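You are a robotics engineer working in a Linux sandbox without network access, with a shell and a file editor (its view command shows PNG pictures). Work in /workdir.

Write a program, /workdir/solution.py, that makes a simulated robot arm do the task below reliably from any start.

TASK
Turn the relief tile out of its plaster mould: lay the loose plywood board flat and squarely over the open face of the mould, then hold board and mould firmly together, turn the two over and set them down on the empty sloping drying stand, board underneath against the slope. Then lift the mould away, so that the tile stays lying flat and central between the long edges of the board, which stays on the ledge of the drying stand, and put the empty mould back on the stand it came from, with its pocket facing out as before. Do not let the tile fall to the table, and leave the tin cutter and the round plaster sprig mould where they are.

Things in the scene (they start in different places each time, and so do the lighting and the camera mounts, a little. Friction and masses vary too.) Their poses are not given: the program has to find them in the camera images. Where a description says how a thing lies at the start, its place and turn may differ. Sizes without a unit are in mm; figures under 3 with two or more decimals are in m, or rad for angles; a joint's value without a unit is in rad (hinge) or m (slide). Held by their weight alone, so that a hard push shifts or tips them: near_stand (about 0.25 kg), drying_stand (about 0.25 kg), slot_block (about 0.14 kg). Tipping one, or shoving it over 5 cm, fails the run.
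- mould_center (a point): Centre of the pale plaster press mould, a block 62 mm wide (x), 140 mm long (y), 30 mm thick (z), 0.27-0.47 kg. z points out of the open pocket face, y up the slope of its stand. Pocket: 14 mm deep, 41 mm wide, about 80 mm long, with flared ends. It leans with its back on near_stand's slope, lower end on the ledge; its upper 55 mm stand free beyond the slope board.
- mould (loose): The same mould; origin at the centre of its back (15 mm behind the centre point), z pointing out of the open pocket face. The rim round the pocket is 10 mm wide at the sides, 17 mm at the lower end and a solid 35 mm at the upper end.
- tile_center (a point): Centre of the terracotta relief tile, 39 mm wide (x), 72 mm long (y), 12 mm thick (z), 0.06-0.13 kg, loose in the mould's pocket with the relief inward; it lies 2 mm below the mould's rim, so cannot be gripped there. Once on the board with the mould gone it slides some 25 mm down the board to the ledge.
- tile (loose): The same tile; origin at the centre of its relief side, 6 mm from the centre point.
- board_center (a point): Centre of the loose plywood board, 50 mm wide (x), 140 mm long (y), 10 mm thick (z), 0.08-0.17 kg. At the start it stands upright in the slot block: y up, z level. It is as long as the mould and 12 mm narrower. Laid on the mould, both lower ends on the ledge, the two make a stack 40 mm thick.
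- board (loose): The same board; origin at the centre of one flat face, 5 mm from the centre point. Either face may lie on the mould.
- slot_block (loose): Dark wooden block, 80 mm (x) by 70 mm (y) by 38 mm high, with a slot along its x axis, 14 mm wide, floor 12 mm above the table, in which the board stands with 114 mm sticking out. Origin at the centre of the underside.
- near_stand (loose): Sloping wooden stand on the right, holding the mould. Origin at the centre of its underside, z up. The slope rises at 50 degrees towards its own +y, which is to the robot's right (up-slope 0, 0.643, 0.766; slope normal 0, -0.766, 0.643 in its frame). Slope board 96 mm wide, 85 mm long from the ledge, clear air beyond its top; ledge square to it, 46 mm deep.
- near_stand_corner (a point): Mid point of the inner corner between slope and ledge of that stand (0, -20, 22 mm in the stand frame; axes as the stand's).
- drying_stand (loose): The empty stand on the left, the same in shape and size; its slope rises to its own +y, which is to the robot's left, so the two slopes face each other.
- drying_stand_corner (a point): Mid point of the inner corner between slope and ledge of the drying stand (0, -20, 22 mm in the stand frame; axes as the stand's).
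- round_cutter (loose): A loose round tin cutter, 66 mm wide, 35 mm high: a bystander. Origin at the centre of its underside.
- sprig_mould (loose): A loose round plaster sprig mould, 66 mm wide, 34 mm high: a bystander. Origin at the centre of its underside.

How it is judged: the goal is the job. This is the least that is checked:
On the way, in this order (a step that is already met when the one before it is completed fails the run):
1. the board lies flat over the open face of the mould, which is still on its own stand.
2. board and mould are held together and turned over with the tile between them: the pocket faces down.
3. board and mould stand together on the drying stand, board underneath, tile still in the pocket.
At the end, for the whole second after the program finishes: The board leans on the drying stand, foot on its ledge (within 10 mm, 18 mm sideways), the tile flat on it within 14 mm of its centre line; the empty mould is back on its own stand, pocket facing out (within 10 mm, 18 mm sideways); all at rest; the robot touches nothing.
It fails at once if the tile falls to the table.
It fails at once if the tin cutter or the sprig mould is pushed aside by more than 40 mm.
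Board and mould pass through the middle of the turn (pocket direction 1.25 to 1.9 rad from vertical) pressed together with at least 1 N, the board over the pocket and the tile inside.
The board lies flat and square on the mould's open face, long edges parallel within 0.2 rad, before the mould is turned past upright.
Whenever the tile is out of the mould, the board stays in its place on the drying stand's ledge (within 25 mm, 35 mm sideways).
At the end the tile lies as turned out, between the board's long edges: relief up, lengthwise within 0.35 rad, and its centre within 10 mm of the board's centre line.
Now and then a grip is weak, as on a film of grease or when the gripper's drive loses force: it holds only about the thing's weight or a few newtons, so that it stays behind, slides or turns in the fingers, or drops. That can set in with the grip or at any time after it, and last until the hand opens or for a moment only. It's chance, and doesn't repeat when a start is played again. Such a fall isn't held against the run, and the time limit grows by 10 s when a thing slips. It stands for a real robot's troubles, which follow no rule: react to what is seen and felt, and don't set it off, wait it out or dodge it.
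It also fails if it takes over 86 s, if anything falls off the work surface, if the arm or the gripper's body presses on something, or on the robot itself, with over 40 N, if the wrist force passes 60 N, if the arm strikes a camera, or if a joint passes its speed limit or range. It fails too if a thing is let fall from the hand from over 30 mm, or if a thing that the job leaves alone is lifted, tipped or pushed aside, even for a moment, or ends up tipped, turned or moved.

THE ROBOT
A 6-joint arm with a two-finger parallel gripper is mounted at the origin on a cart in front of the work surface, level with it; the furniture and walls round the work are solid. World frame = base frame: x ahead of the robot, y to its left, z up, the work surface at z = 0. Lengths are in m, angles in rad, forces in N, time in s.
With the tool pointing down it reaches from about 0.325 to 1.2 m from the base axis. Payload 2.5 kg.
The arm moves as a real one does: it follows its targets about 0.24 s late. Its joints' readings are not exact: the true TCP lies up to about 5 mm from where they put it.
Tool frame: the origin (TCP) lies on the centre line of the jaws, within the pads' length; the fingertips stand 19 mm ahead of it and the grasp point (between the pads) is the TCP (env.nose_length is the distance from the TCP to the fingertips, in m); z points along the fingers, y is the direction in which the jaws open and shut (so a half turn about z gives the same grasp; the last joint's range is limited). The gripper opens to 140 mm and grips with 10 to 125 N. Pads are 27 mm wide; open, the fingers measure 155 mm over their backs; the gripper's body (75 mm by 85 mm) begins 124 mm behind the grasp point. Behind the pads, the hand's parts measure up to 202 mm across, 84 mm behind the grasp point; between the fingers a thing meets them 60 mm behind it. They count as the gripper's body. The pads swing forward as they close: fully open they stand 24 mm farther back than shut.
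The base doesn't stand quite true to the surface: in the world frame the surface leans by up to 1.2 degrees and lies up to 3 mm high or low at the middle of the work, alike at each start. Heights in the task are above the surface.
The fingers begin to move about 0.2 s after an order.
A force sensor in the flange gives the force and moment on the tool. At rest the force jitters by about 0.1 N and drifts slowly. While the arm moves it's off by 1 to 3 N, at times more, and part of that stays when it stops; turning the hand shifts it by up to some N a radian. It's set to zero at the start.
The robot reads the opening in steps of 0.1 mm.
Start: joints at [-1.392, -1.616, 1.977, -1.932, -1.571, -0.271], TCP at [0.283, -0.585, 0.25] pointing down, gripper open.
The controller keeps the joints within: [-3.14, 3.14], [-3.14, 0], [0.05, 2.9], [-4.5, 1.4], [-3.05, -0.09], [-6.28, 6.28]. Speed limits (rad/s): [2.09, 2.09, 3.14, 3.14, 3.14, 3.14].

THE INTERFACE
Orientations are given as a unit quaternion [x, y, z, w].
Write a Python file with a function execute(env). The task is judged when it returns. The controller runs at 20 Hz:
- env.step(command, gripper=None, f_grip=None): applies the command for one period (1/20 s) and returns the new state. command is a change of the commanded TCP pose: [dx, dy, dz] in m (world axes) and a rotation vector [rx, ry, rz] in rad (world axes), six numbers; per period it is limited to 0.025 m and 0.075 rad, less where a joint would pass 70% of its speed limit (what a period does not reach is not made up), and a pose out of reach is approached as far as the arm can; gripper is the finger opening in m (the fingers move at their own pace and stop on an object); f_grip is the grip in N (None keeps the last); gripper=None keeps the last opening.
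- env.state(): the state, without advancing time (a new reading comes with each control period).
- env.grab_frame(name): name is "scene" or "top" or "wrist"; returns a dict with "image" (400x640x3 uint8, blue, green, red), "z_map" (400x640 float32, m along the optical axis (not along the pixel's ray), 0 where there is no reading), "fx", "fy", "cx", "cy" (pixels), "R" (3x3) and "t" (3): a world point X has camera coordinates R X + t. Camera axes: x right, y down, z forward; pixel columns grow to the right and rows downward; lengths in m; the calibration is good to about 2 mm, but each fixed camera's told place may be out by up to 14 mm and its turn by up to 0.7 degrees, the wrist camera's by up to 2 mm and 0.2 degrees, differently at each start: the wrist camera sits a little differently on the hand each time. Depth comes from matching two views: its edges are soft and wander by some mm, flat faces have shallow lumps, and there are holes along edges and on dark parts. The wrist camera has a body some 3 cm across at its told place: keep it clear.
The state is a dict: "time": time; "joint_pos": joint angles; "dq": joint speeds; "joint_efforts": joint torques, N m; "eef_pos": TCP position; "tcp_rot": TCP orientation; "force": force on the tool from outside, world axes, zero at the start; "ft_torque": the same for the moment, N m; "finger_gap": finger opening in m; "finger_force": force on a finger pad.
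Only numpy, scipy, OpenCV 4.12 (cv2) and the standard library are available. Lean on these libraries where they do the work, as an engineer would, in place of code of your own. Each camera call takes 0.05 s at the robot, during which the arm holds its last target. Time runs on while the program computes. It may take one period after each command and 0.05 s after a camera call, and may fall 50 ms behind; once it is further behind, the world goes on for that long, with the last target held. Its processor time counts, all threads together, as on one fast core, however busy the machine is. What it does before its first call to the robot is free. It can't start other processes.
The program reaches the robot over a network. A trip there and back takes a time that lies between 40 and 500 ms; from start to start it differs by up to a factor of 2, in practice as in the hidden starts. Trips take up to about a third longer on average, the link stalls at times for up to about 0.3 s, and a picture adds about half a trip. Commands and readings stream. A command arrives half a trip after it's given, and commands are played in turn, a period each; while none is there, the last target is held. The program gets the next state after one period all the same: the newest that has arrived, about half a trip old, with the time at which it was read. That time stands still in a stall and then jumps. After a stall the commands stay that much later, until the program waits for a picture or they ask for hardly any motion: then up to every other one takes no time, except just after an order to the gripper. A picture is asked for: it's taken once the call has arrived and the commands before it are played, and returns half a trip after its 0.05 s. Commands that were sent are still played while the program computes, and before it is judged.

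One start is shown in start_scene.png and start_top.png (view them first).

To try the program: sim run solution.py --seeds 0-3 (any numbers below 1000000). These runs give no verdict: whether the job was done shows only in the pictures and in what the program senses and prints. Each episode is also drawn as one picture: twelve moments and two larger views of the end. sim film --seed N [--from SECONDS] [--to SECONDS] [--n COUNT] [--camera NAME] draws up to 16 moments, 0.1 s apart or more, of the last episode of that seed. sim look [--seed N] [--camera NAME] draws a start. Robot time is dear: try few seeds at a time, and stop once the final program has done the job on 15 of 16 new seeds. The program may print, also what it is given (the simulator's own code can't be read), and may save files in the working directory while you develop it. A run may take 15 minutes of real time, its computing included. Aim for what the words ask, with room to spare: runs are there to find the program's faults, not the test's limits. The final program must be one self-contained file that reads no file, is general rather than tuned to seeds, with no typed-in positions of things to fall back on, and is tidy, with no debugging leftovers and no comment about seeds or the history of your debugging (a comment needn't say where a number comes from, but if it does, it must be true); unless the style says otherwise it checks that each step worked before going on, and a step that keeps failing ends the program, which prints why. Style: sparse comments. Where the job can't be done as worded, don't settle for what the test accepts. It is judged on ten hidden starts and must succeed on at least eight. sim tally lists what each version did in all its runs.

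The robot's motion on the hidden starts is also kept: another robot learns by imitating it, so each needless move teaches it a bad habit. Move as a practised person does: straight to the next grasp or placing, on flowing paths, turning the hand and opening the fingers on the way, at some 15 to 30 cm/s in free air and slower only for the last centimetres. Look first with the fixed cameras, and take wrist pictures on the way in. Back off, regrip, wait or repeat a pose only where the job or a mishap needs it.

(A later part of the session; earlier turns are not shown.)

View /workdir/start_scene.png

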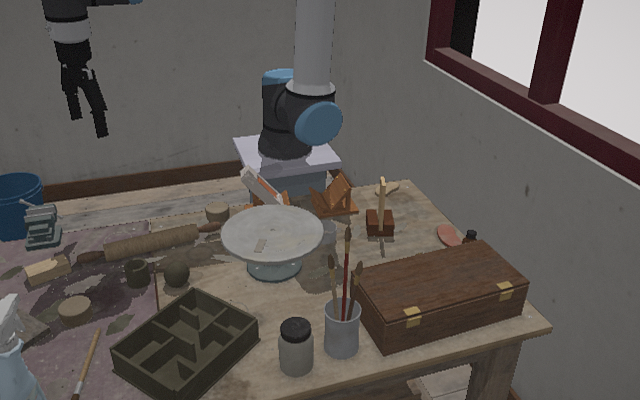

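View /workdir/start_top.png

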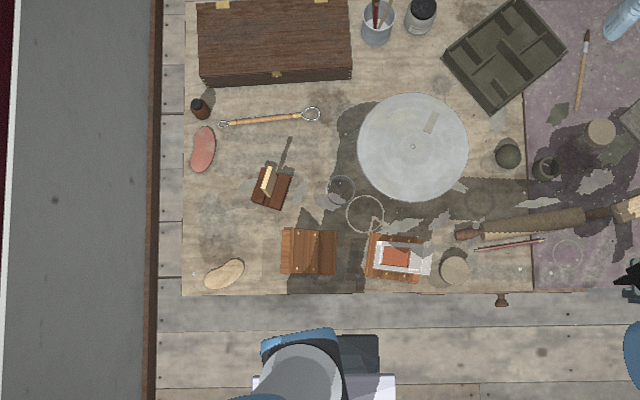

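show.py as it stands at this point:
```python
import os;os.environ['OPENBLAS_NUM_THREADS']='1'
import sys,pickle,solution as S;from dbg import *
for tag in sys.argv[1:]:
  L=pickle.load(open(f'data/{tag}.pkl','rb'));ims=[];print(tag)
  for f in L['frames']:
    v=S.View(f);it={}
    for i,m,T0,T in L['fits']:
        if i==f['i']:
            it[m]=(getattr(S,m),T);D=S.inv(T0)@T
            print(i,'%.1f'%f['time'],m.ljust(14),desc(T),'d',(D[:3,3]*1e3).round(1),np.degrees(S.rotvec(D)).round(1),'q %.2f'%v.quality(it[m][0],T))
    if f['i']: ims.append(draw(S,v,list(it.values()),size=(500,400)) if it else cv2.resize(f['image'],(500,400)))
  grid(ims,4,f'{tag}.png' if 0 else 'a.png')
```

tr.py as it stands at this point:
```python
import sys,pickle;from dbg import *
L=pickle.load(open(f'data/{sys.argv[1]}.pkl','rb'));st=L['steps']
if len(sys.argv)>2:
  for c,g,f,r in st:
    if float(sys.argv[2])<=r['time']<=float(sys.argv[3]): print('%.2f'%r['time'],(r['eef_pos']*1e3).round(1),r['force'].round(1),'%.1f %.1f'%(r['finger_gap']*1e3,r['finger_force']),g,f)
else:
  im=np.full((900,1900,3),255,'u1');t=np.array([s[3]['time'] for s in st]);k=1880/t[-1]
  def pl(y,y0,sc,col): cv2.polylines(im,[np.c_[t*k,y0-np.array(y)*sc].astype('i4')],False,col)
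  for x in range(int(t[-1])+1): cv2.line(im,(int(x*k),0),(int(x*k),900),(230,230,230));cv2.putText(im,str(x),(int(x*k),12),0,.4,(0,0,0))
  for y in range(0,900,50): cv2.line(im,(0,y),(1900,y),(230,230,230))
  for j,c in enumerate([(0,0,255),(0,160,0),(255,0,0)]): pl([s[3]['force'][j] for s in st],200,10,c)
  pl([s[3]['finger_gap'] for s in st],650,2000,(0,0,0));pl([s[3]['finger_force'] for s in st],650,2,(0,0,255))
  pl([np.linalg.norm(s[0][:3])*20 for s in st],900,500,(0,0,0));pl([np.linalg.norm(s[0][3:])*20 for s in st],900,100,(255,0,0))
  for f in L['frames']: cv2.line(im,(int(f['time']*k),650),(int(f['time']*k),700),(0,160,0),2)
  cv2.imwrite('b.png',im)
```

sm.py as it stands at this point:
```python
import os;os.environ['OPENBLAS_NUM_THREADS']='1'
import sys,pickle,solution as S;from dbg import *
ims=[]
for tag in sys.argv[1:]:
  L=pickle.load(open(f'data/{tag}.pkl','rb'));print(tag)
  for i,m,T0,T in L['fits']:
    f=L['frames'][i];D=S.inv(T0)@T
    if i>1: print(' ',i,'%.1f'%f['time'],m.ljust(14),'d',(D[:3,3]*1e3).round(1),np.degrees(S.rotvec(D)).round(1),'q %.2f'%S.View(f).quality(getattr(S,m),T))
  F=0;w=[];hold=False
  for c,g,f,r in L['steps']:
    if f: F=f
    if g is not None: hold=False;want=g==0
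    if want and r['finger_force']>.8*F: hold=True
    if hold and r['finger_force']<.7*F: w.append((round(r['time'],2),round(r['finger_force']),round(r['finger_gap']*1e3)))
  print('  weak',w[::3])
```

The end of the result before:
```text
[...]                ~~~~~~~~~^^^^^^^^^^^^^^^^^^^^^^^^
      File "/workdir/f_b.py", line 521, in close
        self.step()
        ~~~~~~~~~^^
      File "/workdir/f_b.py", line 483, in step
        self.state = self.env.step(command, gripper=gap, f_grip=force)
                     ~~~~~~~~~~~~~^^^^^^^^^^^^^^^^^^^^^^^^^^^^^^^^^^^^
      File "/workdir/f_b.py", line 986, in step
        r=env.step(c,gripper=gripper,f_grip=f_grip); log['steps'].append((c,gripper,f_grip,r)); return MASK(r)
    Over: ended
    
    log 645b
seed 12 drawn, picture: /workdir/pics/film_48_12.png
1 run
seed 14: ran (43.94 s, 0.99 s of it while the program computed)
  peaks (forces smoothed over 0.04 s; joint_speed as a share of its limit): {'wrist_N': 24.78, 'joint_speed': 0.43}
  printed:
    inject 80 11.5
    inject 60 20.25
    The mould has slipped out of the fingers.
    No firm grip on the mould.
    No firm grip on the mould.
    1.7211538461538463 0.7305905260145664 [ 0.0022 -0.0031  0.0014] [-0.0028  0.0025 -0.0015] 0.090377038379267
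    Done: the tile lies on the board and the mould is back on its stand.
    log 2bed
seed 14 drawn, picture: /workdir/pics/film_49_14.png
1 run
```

```bash
cd /workdir; python3 show.py 645b | tail -22; cp a.png b.png; python3 tr.py 645b 13.6 14.5; python3 show.py 2bed | tail -48; python3 sm.py 0372 | sed -n 4,22p
```

View /workdir/b.png

View /workdir/a.png

View /workdir/pics/film_49_14.png

```text
4 9.4 BOARD          [488.3 -13.6  32.4 169.5  50.7  -5.3] d [-18.6   5.   -0.4] [ -0.1  -3.1 -12.8] q 0.36
4 9.4 BOARD          [463.3 -99.4 140.5  -8.7 -50.5  -1.3] d [-11.4  -2.1   0. ] [ 0.9  5.9 -6.5] q 0.77
4 9.4 BOARD          [474.  -11.2  32.3 171.8  50.7   1.5] d [13.2  4.1  1. ] [ 0.1 -5.6  8.9] q 0.74
4 9.4 BOARD          [ 474.1 -100.6  140.7   -6.5  -50.7    1.1] d [18.4 -1.  -0.4] [0.1 2.8 8. ] q 0.70
4 9.4 BOARD          [ 462.5  -91.1  146.6  169.3 -129.2   -5.5] d [-6.4 -2.3 -0.3] [ 0.4  3.1 -1.9] q 0.37
4 9.4 BOARD          [475.6  -3.5  38.9  -8.7 129.5  -1.3] d [-11.9   4.1  -1.2] [ 0.  -6.  -8.4] q 0.77
4 9.4 BOARD          [ 475.7  -92.7  146.3  175.7 -129.3    5. ] d [-10.6  11.   -2.6] [ 2.5 -0.  -8.8] q 0.41
4 9.4 BOARD          [472.9  -3.4  38.4  -4.3 129.4  -5.1] d [-10.9  -9.2   3.3] [-2.4 -0.1 -8.9] q 0.42
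5 10.4 BOARD          [475.  -10.8  32.5 172.3  50.4  -0.1] d [  4.4  -1.1 -10.1] [ 0.3 -0.2 -0.1] q 0.73
5 10.4 BOARD          [ 628.5   85.    13.6 -171.7   90.     0.1] d [-4.6  0.1 -5.5] [ 0.1  0.  -0.1] q 0.04
5 10.4 BOARD          [479.1 -12.2  31.3 170.5  51.   -1.7] d [  0.1  -1.5 -11.5] [ 1.  -0.5 -2.4] q 0.47
5 10.4 BOARD          [ 610.4   51.7   -0.7 -174.   109.2   19.8] d [ 18.  -14.2 -35.9] [18.7  1.  19.8] q 0.09
5 10.4 BOARD          [367.2  34.9 -12.8 -75.    6.1  -0.6] d [  1.4 -26.7 -12.8] [ 6.   3.9 -0.2] q 0.49
5 10.4 BOARD          [519.6  78.4   0.8  86.8  -5.9 -12.4] d [16.5 10.5  0.7] [-4.4  9.4 -2.6] q 0.10
5 10.4 BOARD          [533.   86.9  -0.9  91.3  -3.8 -15.8] d [ 5.3 -6.9 -0.9] [ -1.4  12.9 -13. ] q 0.07
5 10.4 BOARD          [614.6 289.3  -8.3  89.3  -0.7  -0.1] d [-1.8 -0.3  1.6] [-1.2  0.1 -0.7] q 0.62
5 10.4 BOARD          [476.7 290.9   0.   89.3 179.3  -0.1] d [-0.1  2.4  1.1] [-1.1 -0.   0.7] q 0.53
5 10.4 BOARD          [427.2  77.7   5.   99.7 179.2 -17. ] d [15.4 37.3  3.6] [ -1.5 -13.7  -9.9] q 0.20
5 10.4 BOARD          [427.9  72.8   5.4 103.4 179.6 -17. ] d [  8.5 -11.5   2.3] [  0.4 -19.3 -13.7] q 0.24
5 10.4 BOARD          [474.3 291.    0.   89.3 179.3  -0.1] d [-1.2 34.6  0.7] [-0.3  2.9  0.7] q 0.62
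7 12.9 BOARD          [611.9 290.4  -7.9  89.3  -0.7  -0.1] d [1.1 2.7 0.4] [-0. -0. -0.] q 0.48
7 12.9 BOARD          [603.8 287.9  -8.   95.6  -0.7  -0.1] d [-1.5 10.7  0.4] [-0.  -0.1  6.3] q 0.13
13.63 [542.2 291.3  50.9] [ 0.3 -0.9  0.5] 69.9 0.0 None None
13.69 [542.1 291.3  44.6] [-0.4 -1.9  1.2] 69.9 0.0 None None
13.74 [542.  291.3  39.2] [ 1.1 -2.3  1. ] 69.9 0.0 None None
13.78 [541.9 291.3  35. ] [ 0.5 -1.5  0.4] 69.9 0.0 None None
13.84 [541.8 291.3  29.5] [ 0.5 -1.5  1.1] 69.9 0.0 None None
13.88 [541.8 291.3  26. ] [ 1.2 -1.5  1.8] 69.9 0.0 None None
13.93 [541.7 291.3  22.3] [ 0.8 -0.1  1.1] 69.9 0.0 None None
13.99 [541.6 291.3  18.8] [ 0.8 -1.   0.2] 69.9 0.0 None None
14.04 [541.6 291.3  16.4] [ 1.3 -0.8  0.2] 69.9 0.0 None None
14.08 [541.6 291.3  14.9] [ 1.5 -1.2  0.3] 69.9 0.0 0.0 40
14.14 [541.7 291.3  13.6] [-17.7  -4.3  41.4] 70.1 20.1 None None
3 6.5 LOADED_STAND   [ 420.   -59.5   17.9 -173.3   50.2   -0.3] d [ 3.2 -1.2  3.3] [ 0.1 -0.3 -0.7] q 0.75
3 6.5 MOULD          [ 420.1  -59.4   18.3 -173.2   50.1   -0.4] d [-0.1  0.3  0.4] [-0.1  0.1 -0. ] q 0.93
4 8.2 MOULD          [ 420.2  -58.5   19.3 -173.2   50.1   -0.5] d [-0.2  0.2  1.3] [-0.  0. -0.] q 0.83
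4 8.2 BOARD          [ 417.   -36.    38.4 -173.2   50.1   -0.5] d [ 0.3  0.1 -0.3] [-0.  0. -0.] q 0.74
5 13.8 MOULD          [ 526.2  165.6   96.9 -173.7  116.9    0.2] d [ 0.1 -1.2  0.2] [ 0.1 -0.   0. ] q 0.89
5 13.8 MOULD          [ 526.3  165.5   97.  -173.7  117.     0.2] d [ 0.1 -1.1  0.1] [ 0.1 -0.  -0. ] q 0.90
5 13.8 BOARD          [ 522.8  191.5   83.2 -173.9  117.1    0.4] d [ 0.6 -0.4 -0.4] [ 0.1 -0.   0.3] q 0.86
5 13.8 STAND          [527.4 216.   20.    4.4  49.9   0.4] d [ 2.3 -2.6  2.1] [-0.1 -1.7 -1. ] q 0.51
5 13.8 STAND          [527.3 215.9  20.1   4.   49.9   0.2] d [ 2.2 -2.6  2.2] [-0.1 -1.9 -1.4] q 0.51
5 13.8 STAND          [527.4 215.9  20.1   4.1  49.9   0.4] d [ 2.3 -2.7  2.3] [-0.2 -2.  -1.2] q 0.56
6 15.6 MOULD          [ 528.2  186.5   47.1 -175.7  130.1   -0.6] d [1.1 1.7 0.2] [-0.1  0.  -0.3] q 0.89
6 15.6 BOARD          [ 526.9  209.3   28.1 -175.7  130.1   -0.7] d [-0.2  0.2 -0.4] [ 0.1 -0.  -0. ] q 0.83
7 21.9 EMPTY_MOULD    [ 420.1  -70.4    5.  -173.2   50.3   -0.3] d [  1.2  -3.  -16.6] [0.1 0.1 0.1] q 0.07
7 21.9 EMPTY_MOULD    [ 538.2  201.2   36.4 -175.6  129.7   -0.8] d [-11.    0.7  17.6] [-0.4 -0.1 -0.2] q 0.15
7 21.9 EMPTY_MOULD    [ 417.8  -59.    -6.9 -159.4   48.1  -11.6] d [  2.3 -19.6 -15.2] [-3.6 17.8  0.5] q 0.03
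7 21.9 EMPTY_MOULD    [ 539.   203.8   32.5 -175.2  128.1   -1. ] d [-11.9  -0.7  22.1] [-2.   0.1 -0.6] q 0.63
9 23.9 MOULD          [ 534.3  212.1   25.3 -175.3  128.6   -0.9] d [ 4.  -0.3 11.2] [ 0.5 -0.   0.1] q 0.24
9 23.9 MOULD          [ 542.4  190.5   21.3 -159.3  134.4   20.9] d [ -2.2 -17.2  -3.8] [ 9.  26.2  6. ] q 0.07
10 26.1 EMPTY_MOULD    [ 419.8  -58.1   16.1 -173.3   50.2   -0.3] d [ 0.  -2.3 -0.1] [ 0. -0.  0.] q 0.00
10 26.1 EMPTY_MOULD    [ 532.4  211.2   26.3 -175.2  128.4   -1. ] d [6.1 0.  9.9] [ 0.3  0.  -0.1] q 0.11
10 26.1 EMPTY_MOULD    [ 404.3  -47.9   21.1 -174.8   45.5   -1. ] d [14.2 -6.1 12.4] [-4.7 -0.7 -1.5] q 0.63
10 26.1 EMPTY_MOULD    [ 545.9  173.6   17.7 -174.4  139.6    0. ] d [ -4.2 -30.6 -15.1] [11.5  1.3  0.1] q 0.15
12 29.4 MOULD          [ 404.3  -47.9   21.1 -174.8   45.5   -1. ] d [ 0.  0. -0.] [-0. -0.  0.] q 0.00
12 29.4 MOULD          [ 398.6   -8.9   -6.8 -173.5   36.9   -0.8] d [  2.6 -47.4   8.5] [-8.7  0.7  1.1] q 0.08
13 31.6 EMPTY_MOULD    [ 419.8  -64.9   13.4 -173.3   50.3   -0.3] d [ 0.8 -0.  -7. ] [ 0.1 -0.   0. ] q 0.02
13 31.6 EMPTY_MOULD    [ 407.8  -52.6   16.1 -174.8   45.5   -1. ] d [-2.9 -0.1 -7.1] [-0.1 -0.   0. ] q 0.01
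13 31.6 EMPTY_MOULD    [ 420.4  -56.8    2.6 -172.7   50.8    1.7] d [ -0.6 -13.4  -7.7] [ 0.5 -0.8  2. ] q 0.03
13 31.6 EMPTY_MOULD    [ 388.3  -42.1  -17.9 -159.7   48.    15.8] d [ 16.1 -32.7 -22. ] [ 4.4 -0.5 22.5] q 0.11
14 34.0 EMPTY_MOULD    [ 423.9  -72.     6.5 -173.3   50.3   -0.4] d [ -2.4  -0.6 -17.2] [ 0.1 -0.  -0.1] q 0.04
14 34.0 EMPTY_MOULD    [ 404.9  -62.5    4.  -174.8   45.5   -1. ] d [  1.   -1.9 -22.4] [-0.  0.  0.] q 0.02
14 34.0 EMPTY_MOULD    [ 429.8  -36.7  -37.9 -177.8   51.6   -7.2] d [-12.  -56.7 -19.2] [ 1.7  0.8 -8.2] q 0.14
14 34.0 EMPTY_MOULD    [446.4 -24.7 -21.  176.9  35.9 -15.8] d [-43.3 -44.  -16.3] [ -8.4   5.9 -15.9] q 0.09
14 34.0 EMPTY_MOULD    [446.5  55.8  -4.9 110.7  -0.6  -0.3] d [-19.9 -43.4   6.7] [-3.5  1.4 -9.3] q 0.83
14 34.0 EMPTY_MOULD    [372.3  25.4   5.  -66.8 -17.1   4.1] d [ 7.6  0.2 10. ] [-17.3  -3.    7.9] q 0.19
14 34.0 EMPTY_MOULD    [446.5  55.8  -4.9 110.7  -0.6  -0.3] d [ 10.1 -44.7   6.7] [-3.6  0.9  5.7] q 0.85
14 34.0 EMPTY_MOULD    [379.1  49.4 -10.9 -25.7 -10.4  11. ] d [-28.8  24.8  -4.9] [-10.4  -9.3   3.5] q 0.14
14 34.0 EMPTY_MOULD    [ 487.   155.4   -4.2  -82.8 -179.3   -0.5] d [ 69.5 -20.6  -0.8] [ 9.  -5.9 -6.8] q 0.25
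14 34.0 EMPTY_MOULD    [ 446.7   57.3   13.8  -69.7 -178.7   11.3] d [ 17.  -16.7  -3.9] [ 0.3 12.4  9.5] q 0.50
14 34.0 EMPTY_MOULD    [328.2  41.9  14.3  51.  174.8 -17.6] d [10.9 62.8  9.2] [ -4.2 -16.4   8.2] q 0.08
14 34.0 EMPTY_MOULD    [ 447.    57.3   14.1  -69.8 -178.5   11.5] d [ 8.3 -5.1 -4.2] [0.4 9.8 9.6] q 0.49
16 36.0 MOULD          [445.7  55.   -4.1 110.8  -0.6  -0.2] d [-0.4  1.1  0.8] [ 0.  -0.   0.2] q 0.86
17 40.0 MOULD          [ 420.3  -43.9   75.8 -176.    59.4   -1.9] d [-0.3  0.6  0. ] [ 0. -0. -0.] q 0.85
17 40.0 MOULD          [ 420.4  -43.9   75.8 -176.    59.4   -1.9] d [-0.4  0.5 -0. ] [ 0.  -0.  -0.1] q 0.85
17 40.0 STAND          [ 420.7  -62.4   20.5 -173.    50.4   -0.4] d [-0.4  3.9 -0.6] [0.2 0.2 0.1] q 0.74
18 41.8 EMPTY_MOULD    [ 420.7  -61.4   20.7 -173.3   50.2   -0.8] d [-0.1 -0.5  0.9] [-0.2  0.  -0.4] q 0.82
19 42.5 STAND          [523.8 233.5  30.1   5.6  50.   -0. ] d [1.9 0.2 1. ] [ 0.  -0.5 -0.5] q 0.46
19 42.5 BOARD          [526.2 230.7  28.6   3.6  50.1  -2.3] d [ 2.2 -3.1  1.4] [ 0.1 -0.  -3. ] q 0.70
19 42.5 TILE           [524.  225.6  36.1   0.3  49.8  -6.3] d [-2.8  2.5 -1.5] [-0.1 -0.  -5.2] q 0.63
  2 3.2 BOARD          d [-10.5   0.3  -1.2] [ 0.5  0.5 -0.1] q 0.91
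  3 7.1 MOULD          d [3.8 0.7 3.5] [-0.1 -0.  -0.3] q 0.88
  3 7.1 BOARD          d [ -5.8  -0.6 -10.5] [-0.2  0.  -0.4] q 0.83
  3 7.1 BOARD          d [-0.  -0.5  0.8] [-0.1  0.  -0.3] q 0.92
  5 8.2 BOARD          d [-0.9  0.6 -0.5] [-0.1 -0.  -0.2] q 0.87
  6 11.7 BOARD          d [ 0.7 -0.1  1. ] [-0.6 -0.  -0. ] q 0.87
  6 11.7 BOARD          d [ 0.7 -0.1  1. ] [-0.6 -0.1  0. ] q 0.87
  6 11.7 LOADED_STAND   d [4.  0.7 4. ] [-0.1 -0.5 -0.5] q 0.84
  6 11.7 MOULD          d [-0.3 -0.1  0.3] [-0.   0.  -0.1] q 0.79
  7 13.5 MOULD          d [-0.4  0.5  1.1] [ 0.  0. -0.] q 0.82
  7 13.5 BOARD          d [-0.2  0.2 -0.5] [-0.  0.  0.] q 0.70
  8 19.2 MOULD          d [  0.3 -11.7  -1.2] [ 0.4 -0.1 -0. ] q 0.86
  8 19.2 MOULD          d [  0.4 -11.7  -2. ] [ 0.9 -0.2 -0.1] q 0.85
  8 19.2 BOARD          d [ 1.2 -0.4 -0.6] [ 0.2 -0.1  0.2] q 0.80
  8 19.2 STAND          d [0.8 0.7 5.7] [ 0.1 -1.4 -0.6] q 0.74
  9 20.9 MOULD          d [0.4 1.8 0.5] [ 0.1 -0.  -0.3] q 0.89
  9 20.9 BOARD          d [ 0.1  0.  -0.4] [ 0.1 -0.  -0.1] q 0.86
  10 25.7 EMPTY_MOULD    d [  0.3  -0.7 -15.9] [ 0.3 -0.   0. ] q 0.01
  10 25.7 EMPTY_MOULD    d [  0.  -10.9   2.5] [ 0.1  0.  -0. ] q 0.88
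```

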